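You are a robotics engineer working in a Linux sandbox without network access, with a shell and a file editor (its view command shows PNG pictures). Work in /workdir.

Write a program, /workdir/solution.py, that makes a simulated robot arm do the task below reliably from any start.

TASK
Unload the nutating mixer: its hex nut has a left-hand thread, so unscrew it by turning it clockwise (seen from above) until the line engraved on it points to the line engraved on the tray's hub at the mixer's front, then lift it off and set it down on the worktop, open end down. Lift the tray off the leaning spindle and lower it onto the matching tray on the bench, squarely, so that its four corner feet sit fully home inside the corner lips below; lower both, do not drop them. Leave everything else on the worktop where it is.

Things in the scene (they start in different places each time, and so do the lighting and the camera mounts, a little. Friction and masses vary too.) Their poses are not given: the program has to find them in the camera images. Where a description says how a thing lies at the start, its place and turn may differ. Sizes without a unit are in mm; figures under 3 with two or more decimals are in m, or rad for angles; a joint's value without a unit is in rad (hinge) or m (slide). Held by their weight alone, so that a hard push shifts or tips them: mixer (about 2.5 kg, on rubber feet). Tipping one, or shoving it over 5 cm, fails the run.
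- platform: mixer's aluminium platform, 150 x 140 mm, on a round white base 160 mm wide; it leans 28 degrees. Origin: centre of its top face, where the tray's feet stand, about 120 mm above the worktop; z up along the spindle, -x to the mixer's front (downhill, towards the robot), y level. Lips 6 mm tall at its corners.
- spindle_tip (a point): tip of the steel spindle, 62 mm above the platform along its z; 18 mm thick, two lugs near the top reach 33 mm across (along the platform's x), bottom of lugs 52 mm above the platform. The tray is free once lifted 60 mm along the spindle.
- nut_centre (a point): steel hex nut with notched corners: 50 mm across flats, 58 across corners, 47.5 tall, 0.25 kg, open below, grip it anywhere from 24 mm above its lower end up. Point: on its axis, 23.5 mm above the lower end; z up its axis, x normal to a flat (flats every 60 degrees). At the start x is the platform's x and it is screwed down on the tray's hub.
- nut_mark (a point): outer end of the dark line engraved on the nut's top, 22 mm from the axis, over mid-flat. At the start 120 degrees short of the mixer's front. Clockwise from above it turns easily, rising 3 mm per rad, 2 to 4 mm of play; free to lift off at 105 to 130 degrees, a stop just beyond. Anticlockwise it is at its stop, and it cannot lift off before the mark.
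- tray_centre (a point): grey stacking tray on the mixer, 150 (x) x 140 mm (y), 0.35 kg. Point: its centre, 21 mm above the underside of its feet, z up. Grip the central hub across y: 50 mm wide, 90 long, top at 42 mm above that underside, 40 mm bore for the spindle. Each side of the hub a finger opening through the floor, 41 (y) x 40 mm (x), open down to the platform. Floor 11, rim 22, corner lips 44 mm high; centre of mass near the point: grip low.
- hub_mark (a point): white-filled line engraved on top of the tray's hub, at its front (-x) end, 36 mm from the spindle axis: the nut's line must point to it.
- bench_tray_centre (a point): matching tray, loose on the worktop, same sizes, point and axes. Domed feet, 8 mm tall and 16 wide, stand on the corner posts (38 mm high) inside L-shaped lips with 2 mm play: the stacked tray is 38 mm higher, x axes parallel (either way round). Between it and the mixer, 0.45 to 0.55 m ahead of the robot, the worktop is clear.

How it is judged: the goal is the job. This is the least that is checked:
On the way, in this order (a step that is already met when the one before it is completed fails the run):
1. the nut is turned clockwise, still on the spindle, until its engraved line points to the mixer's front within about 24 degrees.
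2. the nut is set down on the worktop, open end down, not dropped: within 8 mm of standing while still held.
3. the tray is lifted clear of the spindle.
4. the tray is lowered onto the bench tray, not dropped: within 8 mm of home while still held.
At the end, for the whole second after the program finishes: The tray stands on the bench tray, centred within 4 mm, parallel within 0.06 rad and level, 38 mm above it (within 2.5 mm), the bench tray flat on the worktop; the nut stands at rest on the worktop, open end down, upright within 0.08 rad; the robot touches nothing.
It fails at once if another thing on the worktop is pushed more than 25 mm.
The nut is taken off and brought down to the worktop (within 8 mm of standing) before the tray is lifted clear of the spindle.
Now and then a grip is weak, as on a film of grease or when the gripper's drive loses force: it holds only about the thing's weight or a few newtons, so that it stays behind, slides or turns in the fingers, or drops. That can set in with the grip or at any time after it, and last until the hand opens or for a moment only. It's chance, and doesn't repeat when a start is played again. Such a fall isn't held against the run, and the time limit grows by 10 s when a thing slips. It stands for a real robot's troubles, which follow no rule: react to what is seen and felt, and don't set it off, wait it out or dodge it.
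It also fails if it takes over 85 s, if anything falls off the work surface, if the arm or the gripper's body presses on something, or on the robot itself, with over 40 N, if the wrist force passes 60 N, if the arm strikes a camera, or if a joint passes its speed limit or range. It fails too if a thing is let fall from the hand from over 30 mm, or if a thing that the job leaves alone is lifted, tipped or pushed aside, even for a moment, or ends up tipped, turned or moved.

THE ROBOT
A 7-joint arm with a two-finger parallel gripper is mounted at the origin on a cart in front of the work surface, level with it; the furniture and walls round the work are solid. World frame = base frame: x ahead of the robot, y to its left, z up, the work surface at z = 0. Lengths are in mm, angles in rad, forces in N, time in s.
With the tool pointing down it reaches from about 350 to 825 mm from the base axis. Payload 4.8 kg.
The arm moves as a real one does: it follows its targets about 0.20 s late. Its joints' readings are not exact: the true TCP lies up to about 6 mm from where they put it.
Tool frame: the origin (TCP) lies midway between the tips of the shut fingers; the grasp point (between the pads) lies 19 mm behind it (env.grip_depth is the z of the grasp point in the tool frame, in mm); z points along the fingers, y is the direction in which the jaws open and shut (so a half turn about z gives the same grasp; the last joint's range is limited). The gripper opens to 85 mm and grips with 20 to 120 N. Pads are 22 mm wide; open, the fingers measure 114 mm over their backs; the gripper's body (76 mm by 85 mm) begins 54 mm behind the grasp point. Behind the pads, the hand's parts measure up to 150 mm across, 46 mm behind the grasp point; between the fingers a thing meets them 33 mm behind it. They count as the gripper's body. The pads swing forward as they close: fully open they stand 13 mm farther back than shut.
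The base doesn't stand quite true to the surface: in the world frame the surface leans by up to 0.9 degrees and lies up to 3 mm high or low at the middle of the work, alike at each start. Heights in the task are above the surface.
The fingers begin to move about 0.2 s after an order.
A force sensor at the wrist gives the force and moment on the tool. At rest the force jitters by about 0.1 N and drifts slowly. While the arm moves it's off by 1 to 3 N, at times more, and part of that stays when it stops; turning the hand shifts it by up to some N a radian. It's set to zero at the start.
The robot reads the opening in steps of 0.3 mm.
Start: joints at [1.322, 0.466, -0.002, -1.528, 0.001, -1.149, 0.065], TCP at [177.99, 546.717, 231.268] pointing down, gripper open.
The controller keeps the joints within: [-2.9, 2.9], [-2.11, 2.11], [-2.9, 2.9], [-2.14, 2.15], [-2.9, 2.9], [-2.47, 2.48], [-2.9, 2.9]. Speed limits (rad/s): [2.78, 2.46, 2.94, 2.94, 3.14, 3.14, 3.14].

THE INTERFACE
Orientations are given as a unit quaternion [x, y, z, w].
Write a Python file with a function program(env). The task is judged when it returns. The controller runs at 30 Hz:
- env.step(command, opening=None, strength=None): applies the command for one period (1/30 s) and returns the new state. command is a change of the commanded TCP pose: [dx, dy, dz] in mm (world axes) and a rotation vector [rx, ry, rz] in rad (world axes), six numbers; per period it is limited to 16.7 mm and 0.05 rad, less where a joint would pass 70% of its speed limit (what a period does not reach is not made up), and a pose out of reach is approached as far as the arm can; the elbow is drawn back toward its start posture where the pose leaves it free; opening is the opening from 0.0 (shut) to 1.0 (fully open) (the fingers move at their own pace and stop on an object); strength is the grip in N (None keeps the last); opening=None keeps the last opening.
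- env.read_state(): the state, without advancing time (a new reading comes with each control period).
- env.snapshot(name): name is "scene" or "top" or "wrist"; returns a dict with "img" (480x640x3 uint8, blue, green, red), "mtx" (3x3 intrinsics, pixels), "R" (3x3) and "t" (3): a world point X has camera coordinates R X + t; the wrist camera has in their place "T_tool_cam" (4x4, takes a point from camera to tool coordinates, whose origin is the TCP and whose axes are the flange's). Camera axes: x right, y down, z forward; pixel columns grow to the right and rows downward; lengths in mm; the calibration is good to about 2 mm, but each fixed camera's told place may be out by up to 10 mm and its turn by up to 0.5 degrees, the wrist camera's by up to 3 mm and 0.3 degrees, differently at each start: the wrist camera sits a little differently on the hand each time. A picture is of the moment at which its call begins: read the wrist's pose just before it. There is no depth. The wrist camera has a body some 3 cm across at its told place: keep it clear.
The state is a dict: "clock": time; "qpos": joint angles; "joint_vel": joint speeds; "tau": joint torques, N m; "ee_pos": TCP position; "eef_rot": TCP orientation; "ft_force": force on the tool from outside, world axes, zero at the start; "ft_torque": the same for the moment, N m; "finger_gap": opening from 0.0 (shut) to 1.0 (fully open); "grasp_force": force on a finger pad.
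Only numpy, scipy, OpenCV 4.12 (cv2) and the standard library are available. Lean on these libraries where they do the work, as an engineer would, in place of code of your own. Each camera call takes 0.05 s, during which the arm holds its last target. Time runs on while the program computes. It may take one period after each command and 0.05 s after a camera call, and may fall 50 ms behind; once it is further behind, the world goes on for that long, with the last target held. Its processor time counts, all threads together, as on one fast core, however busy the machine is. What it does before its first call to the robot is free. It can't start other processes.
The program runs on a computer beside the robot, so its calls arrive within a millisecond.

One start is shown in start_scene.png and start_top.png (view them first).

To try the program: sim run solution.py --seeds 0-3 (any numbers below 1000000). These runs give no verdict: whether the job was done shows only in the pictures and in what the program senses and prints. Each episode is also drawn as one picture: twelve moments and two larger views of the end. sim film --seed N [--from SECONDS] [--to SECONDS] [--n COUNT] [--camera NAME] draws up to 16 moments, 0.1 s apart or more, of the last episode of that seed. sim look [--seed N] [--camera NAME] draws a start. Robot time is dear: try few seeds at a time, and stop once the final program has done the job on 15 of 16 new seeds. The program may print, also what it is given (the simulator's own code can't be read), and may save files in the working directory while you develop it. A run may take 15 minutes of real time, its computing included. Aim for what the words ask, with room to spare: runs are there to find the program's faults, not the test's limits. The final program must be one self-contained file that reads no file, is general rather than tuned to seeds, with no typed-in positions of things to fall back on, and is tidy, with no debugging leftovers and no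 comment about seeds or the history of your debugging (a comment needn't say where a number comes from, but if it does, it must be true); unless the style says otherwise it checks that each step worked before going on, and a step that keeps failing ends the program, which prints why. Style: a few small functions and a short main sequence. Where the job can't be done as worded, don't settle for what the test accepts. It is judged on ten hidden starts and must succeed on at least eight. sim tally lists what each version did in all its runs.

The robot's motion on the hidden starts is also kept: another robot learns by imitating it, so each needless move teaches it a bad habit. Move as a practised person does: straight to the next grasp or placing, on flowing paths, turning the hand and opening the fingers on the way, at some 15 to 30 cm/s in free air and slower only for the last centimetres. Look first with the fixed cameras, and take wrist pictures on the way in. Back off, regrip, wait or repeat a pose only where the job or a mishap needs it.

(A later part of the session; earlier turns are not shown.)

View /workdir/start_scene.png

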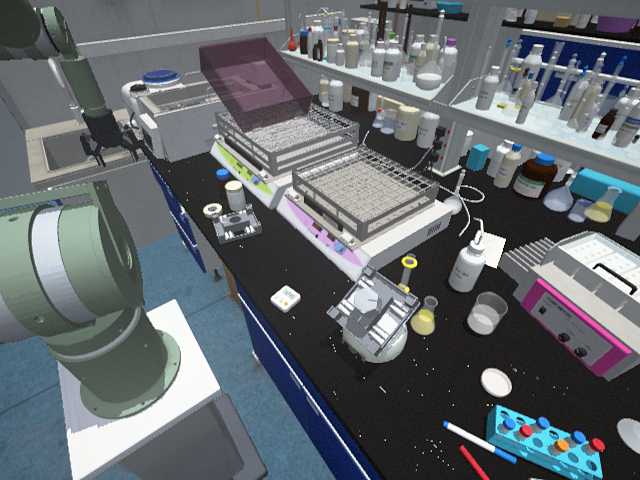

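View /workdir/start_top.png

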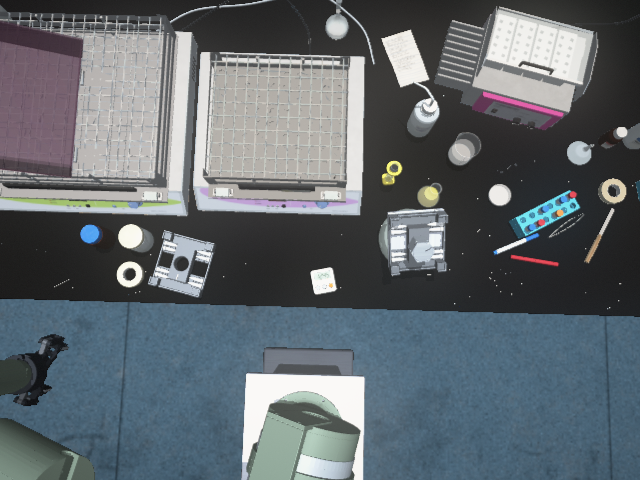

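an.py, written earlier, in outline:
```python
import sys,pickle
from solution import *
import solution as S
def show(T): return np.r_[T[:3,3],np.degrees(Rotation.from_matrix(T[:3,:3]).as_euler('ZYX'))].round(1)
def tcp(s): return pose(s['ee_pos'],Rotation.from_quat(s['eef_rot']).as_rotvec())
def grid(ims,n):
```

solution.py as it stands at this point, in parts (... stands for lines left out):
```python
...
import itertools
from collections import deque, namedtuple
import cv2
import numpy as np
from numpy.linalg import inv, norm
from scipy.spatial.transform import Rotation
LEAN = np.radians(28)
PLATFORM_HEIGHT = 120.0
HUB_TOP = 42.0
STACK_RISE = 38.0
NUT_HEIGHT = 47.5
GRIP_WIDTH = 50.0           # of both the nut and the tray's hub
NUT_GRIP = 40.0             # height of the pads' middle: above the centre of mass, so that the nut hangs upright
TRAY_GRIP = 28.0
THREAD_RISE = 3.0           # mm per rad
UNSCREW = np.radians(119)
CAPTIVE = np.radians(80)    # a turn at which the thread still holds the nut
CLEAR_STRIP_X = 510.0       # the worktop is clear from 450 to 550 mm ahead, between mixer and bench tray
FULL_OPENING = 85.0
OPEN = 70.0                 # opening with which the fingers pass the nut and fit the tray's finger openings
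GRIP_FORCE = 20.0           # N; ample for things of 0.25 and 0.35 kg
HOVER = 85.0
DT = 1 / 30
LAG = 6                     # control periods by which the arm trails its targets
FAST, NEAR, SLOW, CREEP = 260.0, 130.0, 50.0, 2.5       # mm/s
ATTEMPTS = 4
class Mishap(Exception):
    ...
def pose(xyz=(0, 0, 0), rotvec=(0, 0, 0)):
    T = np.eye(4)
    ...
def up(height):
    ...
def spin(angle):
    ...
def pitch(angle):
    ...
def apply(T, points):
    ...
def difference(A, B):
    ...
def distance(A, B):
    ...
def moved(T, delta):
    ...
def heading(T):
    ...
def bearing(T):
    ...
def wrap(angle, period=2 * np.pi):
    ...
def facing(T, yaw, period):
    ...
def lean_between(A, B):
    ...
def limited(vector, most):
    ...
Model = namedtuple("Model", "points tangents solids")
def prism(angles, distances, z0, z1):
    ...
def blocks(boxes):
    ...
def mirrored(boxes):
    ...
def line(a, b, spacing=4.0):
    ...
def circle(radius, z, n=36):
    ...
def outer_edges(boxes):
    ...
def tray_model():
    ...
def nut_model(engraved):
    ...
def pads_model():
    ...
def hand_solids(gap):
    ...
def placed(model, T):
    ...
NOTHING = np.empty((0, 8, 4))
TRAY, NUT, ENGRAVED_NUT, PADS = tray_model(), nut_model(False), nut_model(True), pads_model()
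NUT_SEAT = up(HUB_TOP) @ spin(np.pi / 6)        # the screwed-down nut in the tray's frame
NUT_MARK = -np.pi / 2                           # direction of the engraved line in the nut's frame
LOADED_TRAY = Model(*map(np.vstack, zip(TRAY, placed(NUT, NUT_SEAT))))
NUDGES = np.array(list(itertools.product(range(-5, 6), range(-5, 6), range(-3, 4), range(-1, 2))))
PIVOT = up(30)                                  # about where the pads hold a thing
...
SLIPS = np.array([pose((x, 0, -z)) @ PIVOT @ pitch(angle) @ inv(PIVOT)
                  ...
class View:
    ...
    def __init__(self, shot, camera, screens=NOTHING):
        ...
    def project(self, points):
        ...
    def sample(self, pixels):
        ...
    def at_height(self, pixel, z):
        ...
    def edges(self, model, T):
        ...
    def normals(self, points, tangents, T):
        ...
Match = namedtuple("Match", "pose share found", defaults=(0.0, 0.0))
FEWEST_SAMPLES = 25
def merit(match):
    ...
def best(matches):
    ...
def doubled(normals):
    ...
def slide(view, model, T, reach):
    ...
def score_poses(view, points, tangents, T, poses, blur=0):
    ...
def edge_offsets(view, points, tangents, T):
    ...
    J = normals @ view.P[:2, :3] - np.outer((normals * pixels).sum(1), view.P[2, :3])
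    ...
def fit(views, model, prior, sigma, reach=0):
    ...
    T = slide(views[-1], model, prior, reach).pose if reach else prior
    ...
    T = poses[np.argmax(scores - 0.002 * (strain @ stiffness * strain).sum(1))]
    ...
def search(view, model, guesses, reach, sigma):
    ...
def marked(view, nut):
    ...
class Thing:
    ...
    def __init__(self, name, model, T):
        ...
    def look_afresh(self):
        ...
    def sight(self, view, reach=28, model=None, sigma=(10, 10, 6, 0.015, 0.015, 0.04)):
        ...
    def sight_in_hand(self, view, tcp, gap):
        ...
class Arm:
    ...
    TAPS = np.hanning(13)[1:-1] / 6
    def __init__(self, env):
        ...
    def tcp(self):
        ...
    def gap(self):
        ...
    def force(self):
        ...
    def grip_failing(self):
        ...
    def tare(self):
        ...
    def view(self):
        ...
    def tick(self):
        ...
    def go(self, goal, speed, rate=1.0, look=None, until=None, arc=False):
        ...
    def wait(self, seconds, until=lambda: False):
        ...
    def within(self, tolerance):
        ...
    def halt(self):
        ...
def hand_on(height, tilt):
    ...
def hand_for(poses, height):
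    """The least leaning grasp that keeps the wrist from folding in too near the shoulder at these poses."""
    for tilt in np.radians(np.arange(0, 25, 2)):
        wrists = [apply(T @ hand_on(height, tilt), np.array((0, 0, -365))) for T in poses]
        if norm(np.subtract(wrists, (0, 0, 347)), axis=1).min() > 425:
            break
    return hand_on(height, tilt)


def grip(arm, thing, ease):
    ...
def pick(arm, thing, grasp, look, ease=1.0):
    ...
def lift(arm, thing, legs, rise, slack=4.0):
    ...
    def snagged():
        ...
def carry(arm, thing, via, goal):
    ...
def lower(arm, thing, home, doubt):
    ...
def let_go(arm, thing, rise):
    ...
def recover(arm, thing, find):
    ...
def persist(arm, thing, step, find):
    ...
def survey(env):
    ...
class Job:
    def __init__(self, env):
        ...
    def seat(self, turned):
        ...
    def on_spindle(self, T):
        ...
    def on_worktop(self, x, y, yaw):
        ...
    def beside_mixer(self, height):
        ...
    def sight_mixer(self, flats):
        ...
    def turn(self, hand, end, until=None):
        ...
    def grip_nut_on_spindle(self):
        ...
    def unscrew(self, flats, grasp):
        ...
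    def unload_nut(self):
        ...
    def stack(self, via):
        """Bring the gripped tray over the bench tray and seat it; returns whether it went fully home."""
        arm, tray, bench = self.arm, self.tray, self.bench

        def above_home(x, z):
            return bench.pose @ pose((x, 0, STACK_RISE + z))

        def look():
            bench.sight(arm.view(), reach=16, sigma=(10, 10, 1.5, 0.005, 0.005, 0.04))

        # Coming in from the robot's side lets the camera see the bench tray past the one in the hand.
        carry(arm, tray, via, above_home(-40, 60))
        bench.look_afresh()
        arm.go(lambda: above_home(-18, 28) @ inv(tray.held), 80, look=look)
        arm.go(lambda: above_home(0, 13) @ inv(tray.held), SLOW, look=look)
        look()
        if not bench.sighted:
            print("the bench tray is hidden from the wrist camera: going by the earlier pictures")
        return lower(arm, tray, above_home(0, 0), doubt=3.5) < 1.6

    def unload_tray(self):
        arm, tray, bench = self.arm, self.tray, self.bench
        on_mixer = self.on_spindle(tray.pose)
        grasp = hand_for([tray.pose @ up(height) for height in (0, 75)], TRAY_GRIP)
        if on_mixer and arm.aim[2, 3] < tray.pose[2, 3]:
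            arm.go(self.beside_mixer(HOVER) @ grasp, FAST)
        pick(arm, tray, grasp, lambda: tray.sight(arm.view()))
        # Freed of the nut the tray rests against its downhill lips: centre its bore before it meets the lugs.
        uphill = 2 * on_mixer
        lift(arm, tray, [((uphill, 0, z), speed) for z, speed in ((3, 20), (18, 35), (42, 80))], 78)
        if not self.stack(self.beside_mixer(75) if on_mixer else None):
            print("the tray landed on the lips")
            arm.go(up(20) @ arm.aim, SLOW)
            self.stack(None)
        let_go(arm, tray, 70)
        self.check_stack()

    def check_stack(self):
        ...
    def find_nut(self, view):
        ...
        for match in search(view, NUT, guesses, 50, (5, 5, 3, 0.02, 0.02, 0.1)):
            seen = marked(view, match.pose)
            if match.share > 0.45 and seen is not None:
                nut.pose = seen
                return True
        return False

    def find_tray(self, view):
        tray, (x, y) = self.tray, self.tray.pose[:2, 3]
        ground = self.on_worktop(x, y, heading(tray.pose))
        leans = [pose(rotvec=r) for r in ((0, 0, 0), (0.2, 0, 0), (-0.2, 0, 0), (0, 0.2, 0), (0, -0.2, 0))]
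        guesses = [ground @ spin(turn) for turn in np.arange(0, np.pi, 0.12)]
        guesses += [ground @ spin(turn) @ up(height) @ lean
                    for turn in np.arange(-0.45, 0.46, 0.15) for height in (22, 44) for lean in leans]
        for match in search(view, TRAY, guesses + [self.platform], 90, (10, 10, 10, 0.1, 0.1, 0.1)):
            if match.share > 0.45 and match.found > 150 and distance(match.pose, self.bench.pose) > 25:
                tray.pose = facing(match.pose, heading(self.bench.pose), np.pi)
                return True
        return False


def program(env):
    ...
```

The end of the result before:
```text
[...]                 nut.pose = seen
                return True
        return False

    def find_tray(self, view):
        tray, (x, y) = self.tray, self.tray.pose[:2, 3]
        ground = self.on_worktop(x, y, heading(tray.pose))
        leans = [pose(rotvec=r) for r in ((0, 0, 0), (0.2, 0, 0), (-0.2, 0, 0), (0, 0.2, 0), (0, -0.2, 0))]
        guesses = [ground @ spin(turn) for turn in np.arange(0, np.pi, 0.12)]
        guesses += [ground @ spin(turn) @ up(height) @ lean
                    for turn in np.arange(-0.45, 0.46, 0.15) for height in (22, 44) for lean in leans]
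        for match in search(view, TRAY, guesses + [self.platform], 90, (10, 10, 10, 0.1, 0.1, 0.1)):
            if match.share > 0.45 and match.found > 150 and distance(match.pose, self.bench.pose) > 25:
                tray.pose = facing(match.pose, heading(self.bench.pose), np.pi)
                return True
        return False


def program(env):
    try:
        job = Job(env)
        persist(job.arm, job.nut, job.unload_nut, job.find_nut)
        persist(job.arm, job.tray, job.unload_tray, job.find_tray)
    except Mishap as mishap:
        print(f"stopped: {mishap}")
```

```bash
cd /workdir && python3 - <<'E'
t=open('tail.py').read()
a='''        arm, tray, bench = self.arm, self.tray, self.bench
        on_mixer'''
assert a in t
t=t.replace(a,'''        arm, tray = self.arm, self.tray
        on_mixer''')
t=t.replace('''    def find_tray(self, view):
''','''    def find_tray(self, view):
        """Look for the tray flat on the worktop, resting on something, or still on the mixer."""
''')
t=t.replace("""    \"\"\"The least leaning grasp that keeps the wrist from folding in too near the shoulder at these poses.\"\"\"""","""    \"\"\"The least leaning grasp that keeps the wrist from folding in too near the shoulder at these poses.\"\"\"""")
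open('tail.py','w').write(t)
E
cat head.py tail.py > solution.py; python3 -m pyflakes solution.py; sim run solution.py --seeds 200-203
```

```text
seed 200: ran (27.43 s, 0.23 s of it while the program computed)
  peaks (forces smoothed over 0.04 s; joint_speed as a share of its limit): {'wrist_N': 15.34, 'joint_speed': 0.49}
  printed:
    the nut stands on the worktop, leaning 0.012 rad
    the tray is stacked, 0.3 mm off centre, +0.4 mm high, leaning 0.005 rad
seed 201: ran (27.55 s, 0.28 s of it while the program computed)
  peaks (forces smoothed over 0.04 s; joint_speed as a share of its limit): {'wrist_N': 22.45, 'joint_speed': 0.32}
  printed:
    the nut stands on the worktop, leaning 0.009 rad
    the tray is stacked, 0.5 mm off centre, -0.4 mm high, leaning 0.002 rad
seed 202: ran (27.34 s, 0.24 s of it while the program computed)
  peaks (forces smoothed over 0.04 s; joint_speed as a share of its limit): {'wrist_N': 18.33, 'joint_speed': 0.39}
  printed:
    the nut stands on the worktop, leaning 0.008 rad
    the tray is stacked, 0.5 mm off centre, -0.2 mm high, leaning 0.002 rad
seed 203: ran (27.25 s, 0.28 s of it while the program computed)
  peaks (forces smoothed over 0.04 s; joint_speed as a share of its limit): {'wrist_N': 22.27, 'joint_speed': 0.45}
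  printed:
    the nut stands on the worktop, leaning 0.011 rad
    the tray is stacked, 0.4 mm off centre, -0.4 mm high, leaning 0.005 rad
seed 200 drawn, picture: /workdir/pics/film_55_200.png
seed 201 drawn, picture: /workdir/pics/film_55_201.png
seed 202 drawn, picture: /workdir/pics/film_55_202.png
seed 203 drawn, picture: /workdir/pics/film_55_203.png
4 run
```

View /workdir/pics/film_55_200.png

```bash
cd /workdir && sim run solution.py --seeds 204-209
```

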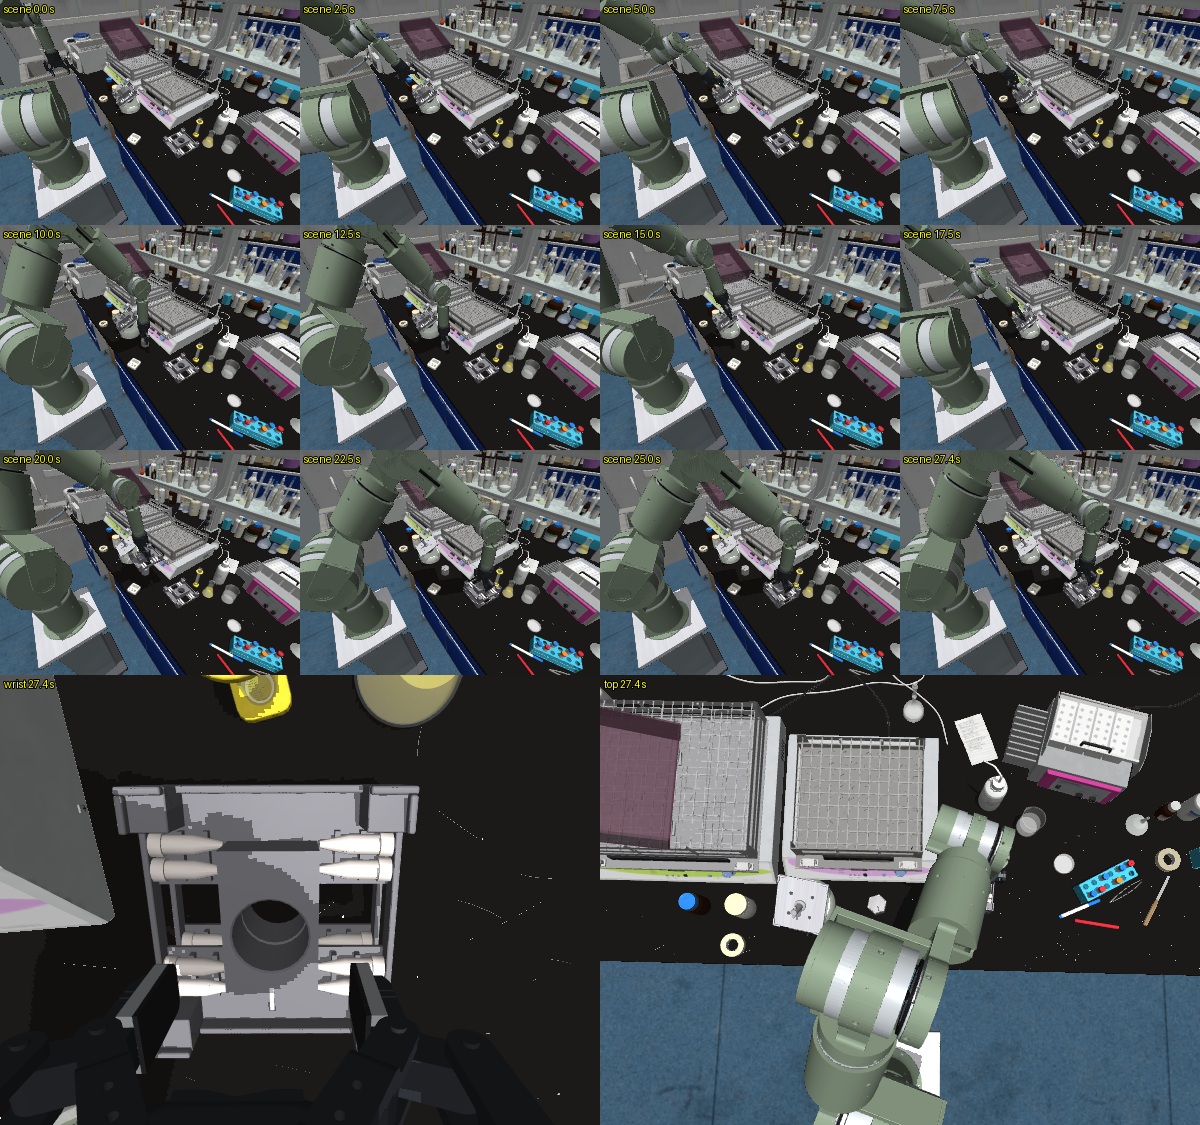

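```text
seed 204: ran (27.16 s, 0.33 s of it while the program computed)
  peaks (forces smoothed over 0.04 s; joint_speed as a share of its limit): {'wrist_N': 13.57, 'joint_speed': 0.42}
  printed:
    the nut stands on the worktop, leaning 0.007 rad
    the tray is stacked, 0.2 mm off centre, -0.1 mm high, leaning 0.004 rad
seed 205: ran (31.42 s, 0.31 s of it while the program computed)
  peaks (forces smoothed over 0.04 s; joint_speed as a share of its limit): {'wrist_N': 33.75, 'joint_speed': 0.47}
  printed:
    4.3 s: the grip failed as the nut was turned
    the nut stands on the worktop, leaning 0.008 rad
    the tray is stacked, 0.1 mm off centre, -0.2 mm high, leaning 0.005 rad
seed 206: ran (26.92 s, 0.25 s of it while the program computed)
  peaks (forces smoothed over 0.04 s; joint_speed as a share of its limit): {'wrist_N': 24.79, 'joint_speed': 0.4}
  printed:
    the nut stands on the worktop, leaning 0.016 rad
    the tray is stacked, 0.5 mm off centre, +0.3 mm high, leaning 0.004 rad
seed 207: ran (26.77 s, 0.31 s of it while the program computed)
  peaks (forces smoothed over 0.04 s; joint_speed as a share of its limit): {'wrist_N': 18.67, 'joint_speed': 0.32}
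  printed:
    the nut stands on the worktop, leaning 0.012 rad
    the tray is stacked, 0.4 mm off centre, -0.2 mm high, leaning 0.000 rad
seed 208: ran (40.88 s, 0.99 s of it while the program computed)
  peaks (forces smoothed over 0.04 s; joint_speed as a share of its limit): {'wrist_N': 17.57, 'joint_speed': 0.37}
  printed:
    13.9 s: the nut is not standing where it was put
    18.4 s: the nut was not held firmly as it was lifted
    the nut stands on the worktop, leaning 0.004 rad
    the tray is stacked, 0.4 mm off centre, -0.2 mm high, leaning 0.002 rad
seed 209: ran (28.77 s, 0.42 s of it while the program computed)
  peaks (forces smoothed over 0.04 s; joint_speed as a share of its limit): {'wrist_N': 33.64, 'joint_speed': 0.29}
  printed:
    the nut stands on the worktop, leaning 0.003 rad
    the tray is stacked, 0.5 mm off centre, -0.6 mm high, leaning 0.010 rad
seed 204 drawn, picture: /workdir/pics/film_61_204.png
seed 205 drawn, picture: /workdir/pics/film_61_205.png
seed 206 drawn, picture: /workdir/pics/film_61_206.png
seed 207 drawn, picture: /workdir/pics/film_61_207.png
seed 208 drawn, picture: /workdir/pics/film_61_208.png
seed 209 drawn, picture: /workdir/pics/film_61_209.png
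6 run
```

```bash
cd /workdir && sim film --seed 208 --from 10 --to 20.5 --n 16 --camera wrist; sim film --seed 205 --from 3 --to 9 --n 12 --camera wrist; cmp <(cat head.py tail.py) solution.py && echo same
```

```text
picture: /workdir/pics/part_2_208.png
picture: /workdir/pics/part_3_205.png
same
```

View /workdir/pics/part_2_208.png

View /workdir/pics/part_3_205.png

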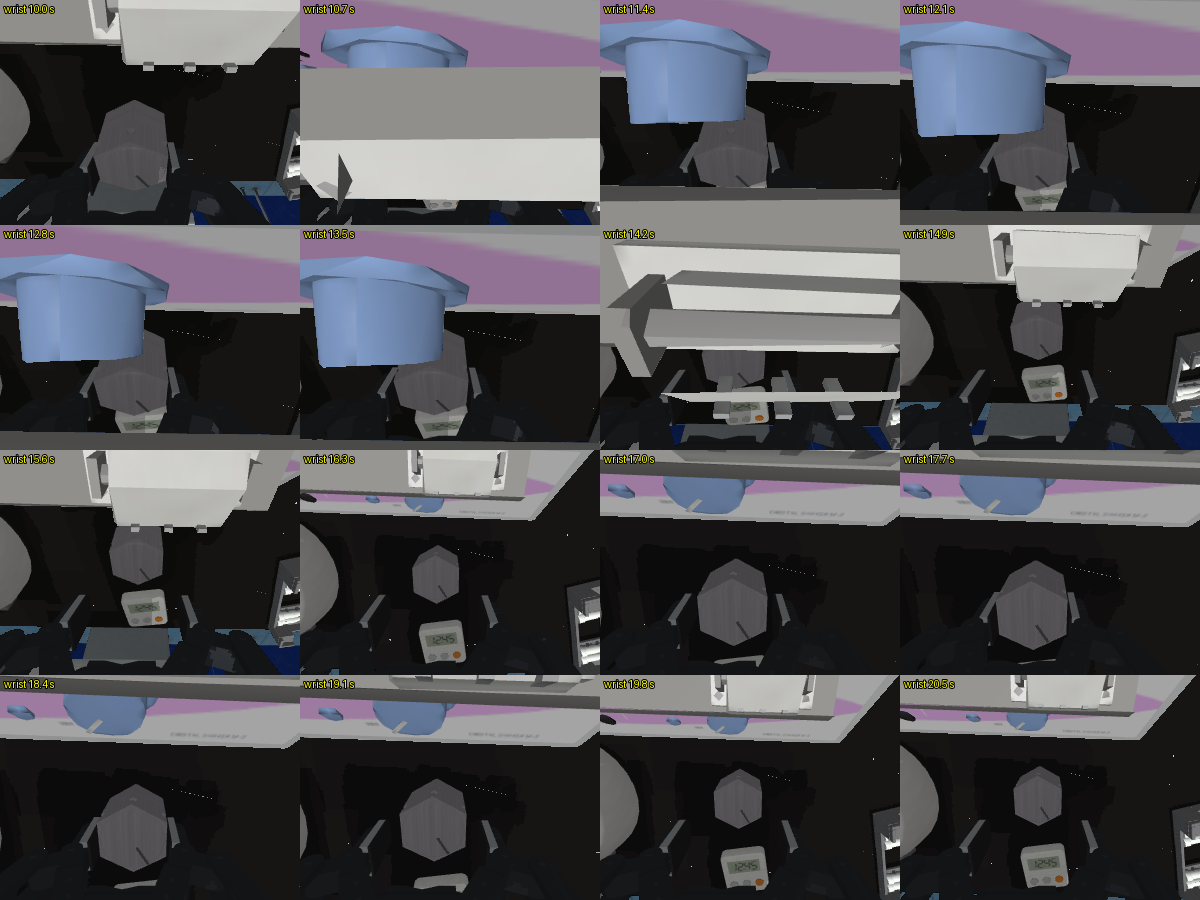

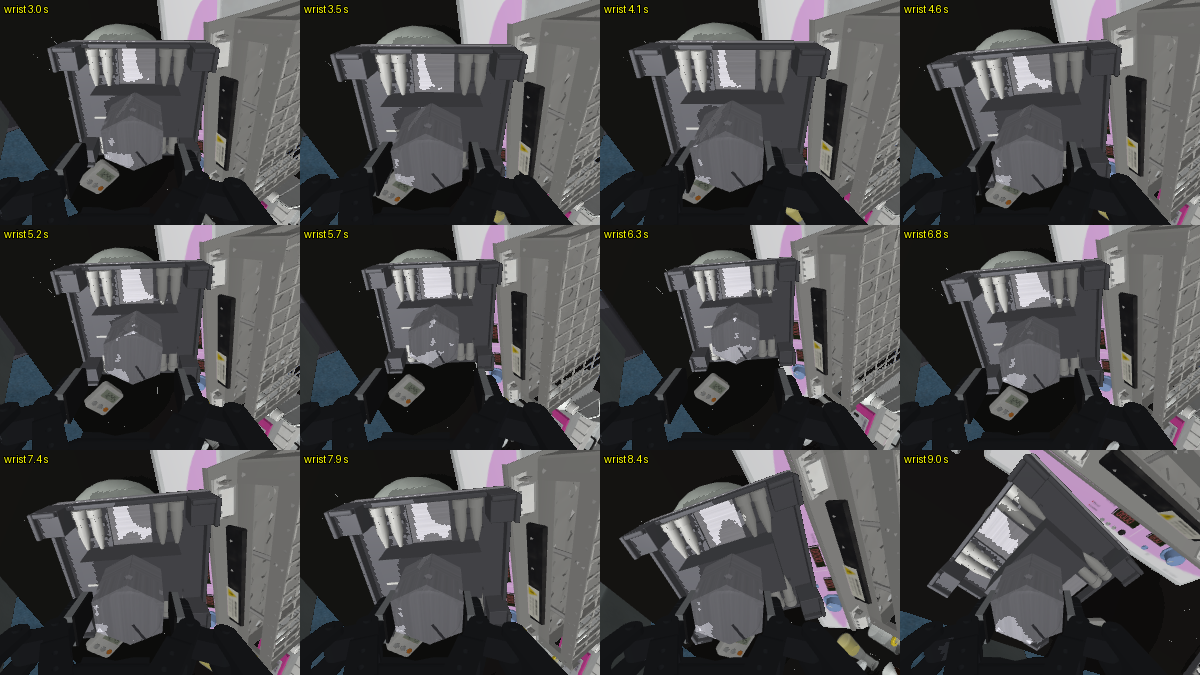

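```bash
cd /workdir && cat > t24.py <<'E'
from an import *
L=load(6);M=[s for s in L['shots'] if s[0]=='wrist'][0][2]['T_tool_cam'];print(M.round(2))
for s in [6,103,100,9,2,0,101,102,104,105]:
    st=load(s)['steps'];C=np.array([(tcp(x[0])@M)[:3,3] for x in st]);t=[x[0]['clock'] for x in st]
    ends=[i for i in range(1,len(st)) if st[i-1][7] and not st[i][7]]
    print(s,[C[i].round().tolist() for i in ends[-3::2]],'max x',C[C[:,0].argmax()].round())
E
python3 t24.py
cat > t25.py <<'E'
from an import *
ims=[]
for s in [6,100,9,2]:
    sh=load(s)['shots'][0][2];v=View(sh,inv(np.r_[np.c_[sh['R'],sh['t']],[(0,0,0,1)]]));im=sh['img'].copy();print(v.eye.round())
    for x in (450,550,600,650):
        for z,c in((0,(0,255,0)),(150,(0,0,255))):
            p=v.project(np.array([(x,-400,z),(x,400,z)],float)).astype(int);cv2.line(im,tuple(p[0]),tuple(p[1]),c,1)
            cv2.putText(im,str(x),tuple(p[z>0]),0,.35,c,1)
    ims.append(cv2.resize(im[60:340,60:560],None,fx=1.8,fy=1.8))
cv2.imwrite('a.png',grid(ims,2))
E
python3 t25.py
```

View /workdir/a.png

```text
[[   0.     -0.95   -0.32   81.11]
 [   1.      0.     -0.     13.03]
 [   0.     -0.32    0.95 -140.99]
 [   0.      0.      0.      1.  ]]
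6 [[634.0, -1.0, 111.0], [569.0, -181.0, 159.0]] max x [637.  -1. 126.]
103 [[597.0, -111.0, 152.0], [549.0, 163.0, 181.0]] max x [ 598. -112.  188.]
100 [[601.0, 15.0, 141.0], [706.0, -284.0, 179.0]] max x [ 709. -286.  187.]
9 [[609.0, 121.0, 180.0], [604.0, 124.0, 180.0]] max x [614. 123. 243.]
2 [[611.0, 50.0, 138.0], [541.0, -272.0, 180.0]] max x [614.  53. 163.]
0 [[585.0, -22.0, 142.0], [582.0, -127.0, 180.0]] max x [589. -18. 162.]
101 [[619.0, 173.0, 185.0], [596.0, 172.0, 180.0]] max x [630. -17. 168.]
102 [[592.0, -19.0, 143.0], [620.0, -329.0, 177.0]] max x [ 623. -331.  184.]
104 [[586.0, 12.0, 143.0], [647.0, -346.0, 177.0]] max x [ 650. -348.  184.]
105 [[594.0, 70.0, 143.0], [599.0, -345.0, 175.0]] max x [ 602. -347.  182.]
[ 325.  -35. 1476.]
Traceback (most recent call last):
  File "/workdir/t25.py", line 8, in <module>
    cv2.putText(im,str(x),tuple(p[z>0]),0,.35,c,1)
    ~~~~~~~~~~~^^^^^^^^^^^^^^^^^^^^^^^^^^^^^^^^^^^
cv2.error: OpenCV(4.12.0) :-1: error: (-5:Bad argument) in function 'putText'
> Overload resolution failed:
>  - Can't parse 'org'. Expected sequence length 2, got 0
>  - Can't parse 'org'. Expected sequence length 2, got 0
```

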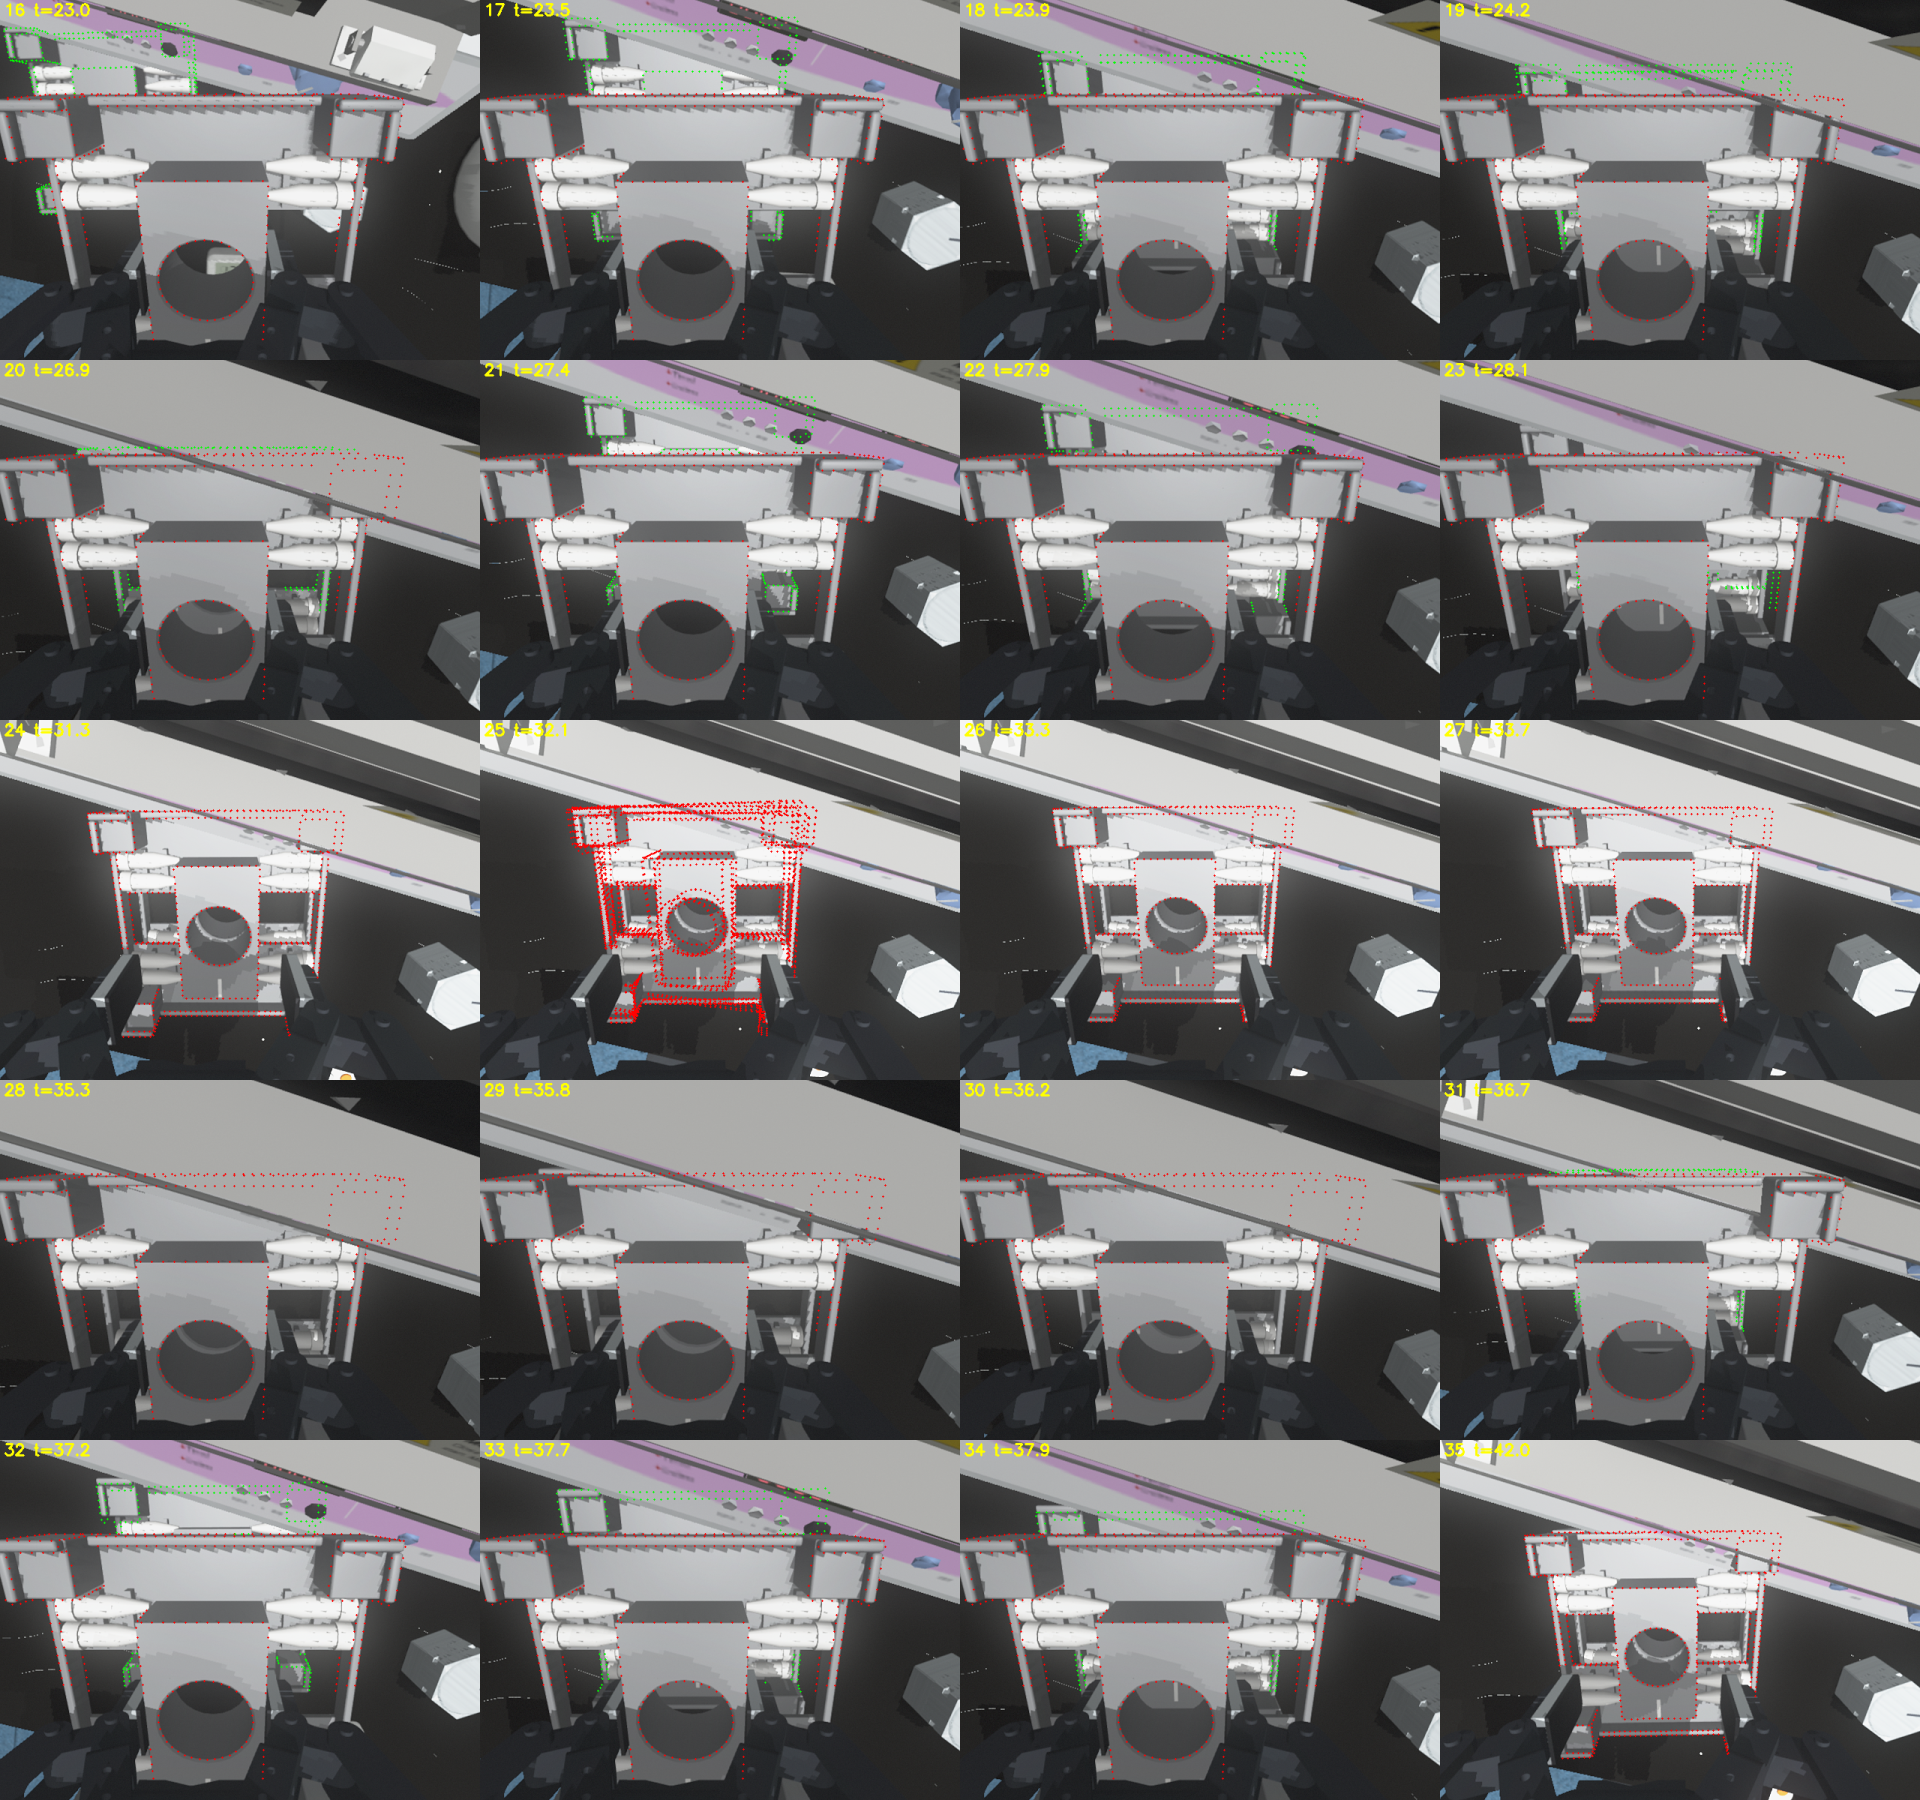

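```bash
cd /workdir && cat > t26.py <<'E'
from an import *
sift=cv2.SIFT_create(3000,contrastThreshold=.01);bf=cv2.BFMatcher();pts=[]
for s in [9,6,103,100,2,101,0,102,104,105]:
    L=load(s);cams={f[0]:f[2] for f in L['fits'] if f[0]>1};V=[]
    for i,c in cams.items():
        sh=L['shots'][i][2];k,d=sift.detectAndCompute(sh['img'][:300],None)
        if d is not None and len(k)>2: V.append((sh['mtx']@inv(c)[:3],c,k,d))
    for a,b in itertools.combinations(V,2):
        if not 25<norm(a[1][:3,3]-b[1][:3,3])<200: continue
        m=[x for x,y in bf.knnMatch(a[3],b[3],2) if x.distance<.65*y.distance]
        if not m: continue
        p=np.array([a[2][x.queryIdx].pt for x in m]).T;q=np.array([b[2][x.trainIdx].pt for x in m]).T
        X=cv2.triangulatePoints(a[0],b[0],p,q);X/=X[3]
        e=sum(norm((P@X)[:2]/(P@X)[2]-u,axis=0) for P,u in((a[0],p),(b[0],q)))
        ra=X[:3].T-a[1][:3,3];rb=X[:3].T-b[1][:3,3];ang=norm(np.cross(ra,rb),axis=1)/norm(ra,axis=1)/norm(rb,axis=1)
        pts+=[(*x,s) for x in X[:3,(e<2)&(ang>.12)].T if 555<x[0]<800 and -100<x[1]<160 and -10<x[2]<300]
pts=np.array(pts);im=np.full((900,900,3),255,np.uint8)
for x in range(550,800,25): cv2.line(im,((x-530)*3,0),((x-530)*3,900),(210,)*3);cv2.putText(im,str(x),((x-530)*3,890),0,.5,0)
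for z in range(0,280,25): cv2.line(im,(0,850-z*3),(900,850-z*3),(210,)*3);cv2.putText(im,str(z),(0,850-z*3),0,.5,0)
for x,y,z,s in pts: cv2.circle(im,(int((x-530)*3),int(850-z*3)),2,(0,0,255),-1)
cv2.imwrite('b.png',im);print(len(pts))
E
python3 t26.py
```

View /workdir/b.png

```text
1837
```

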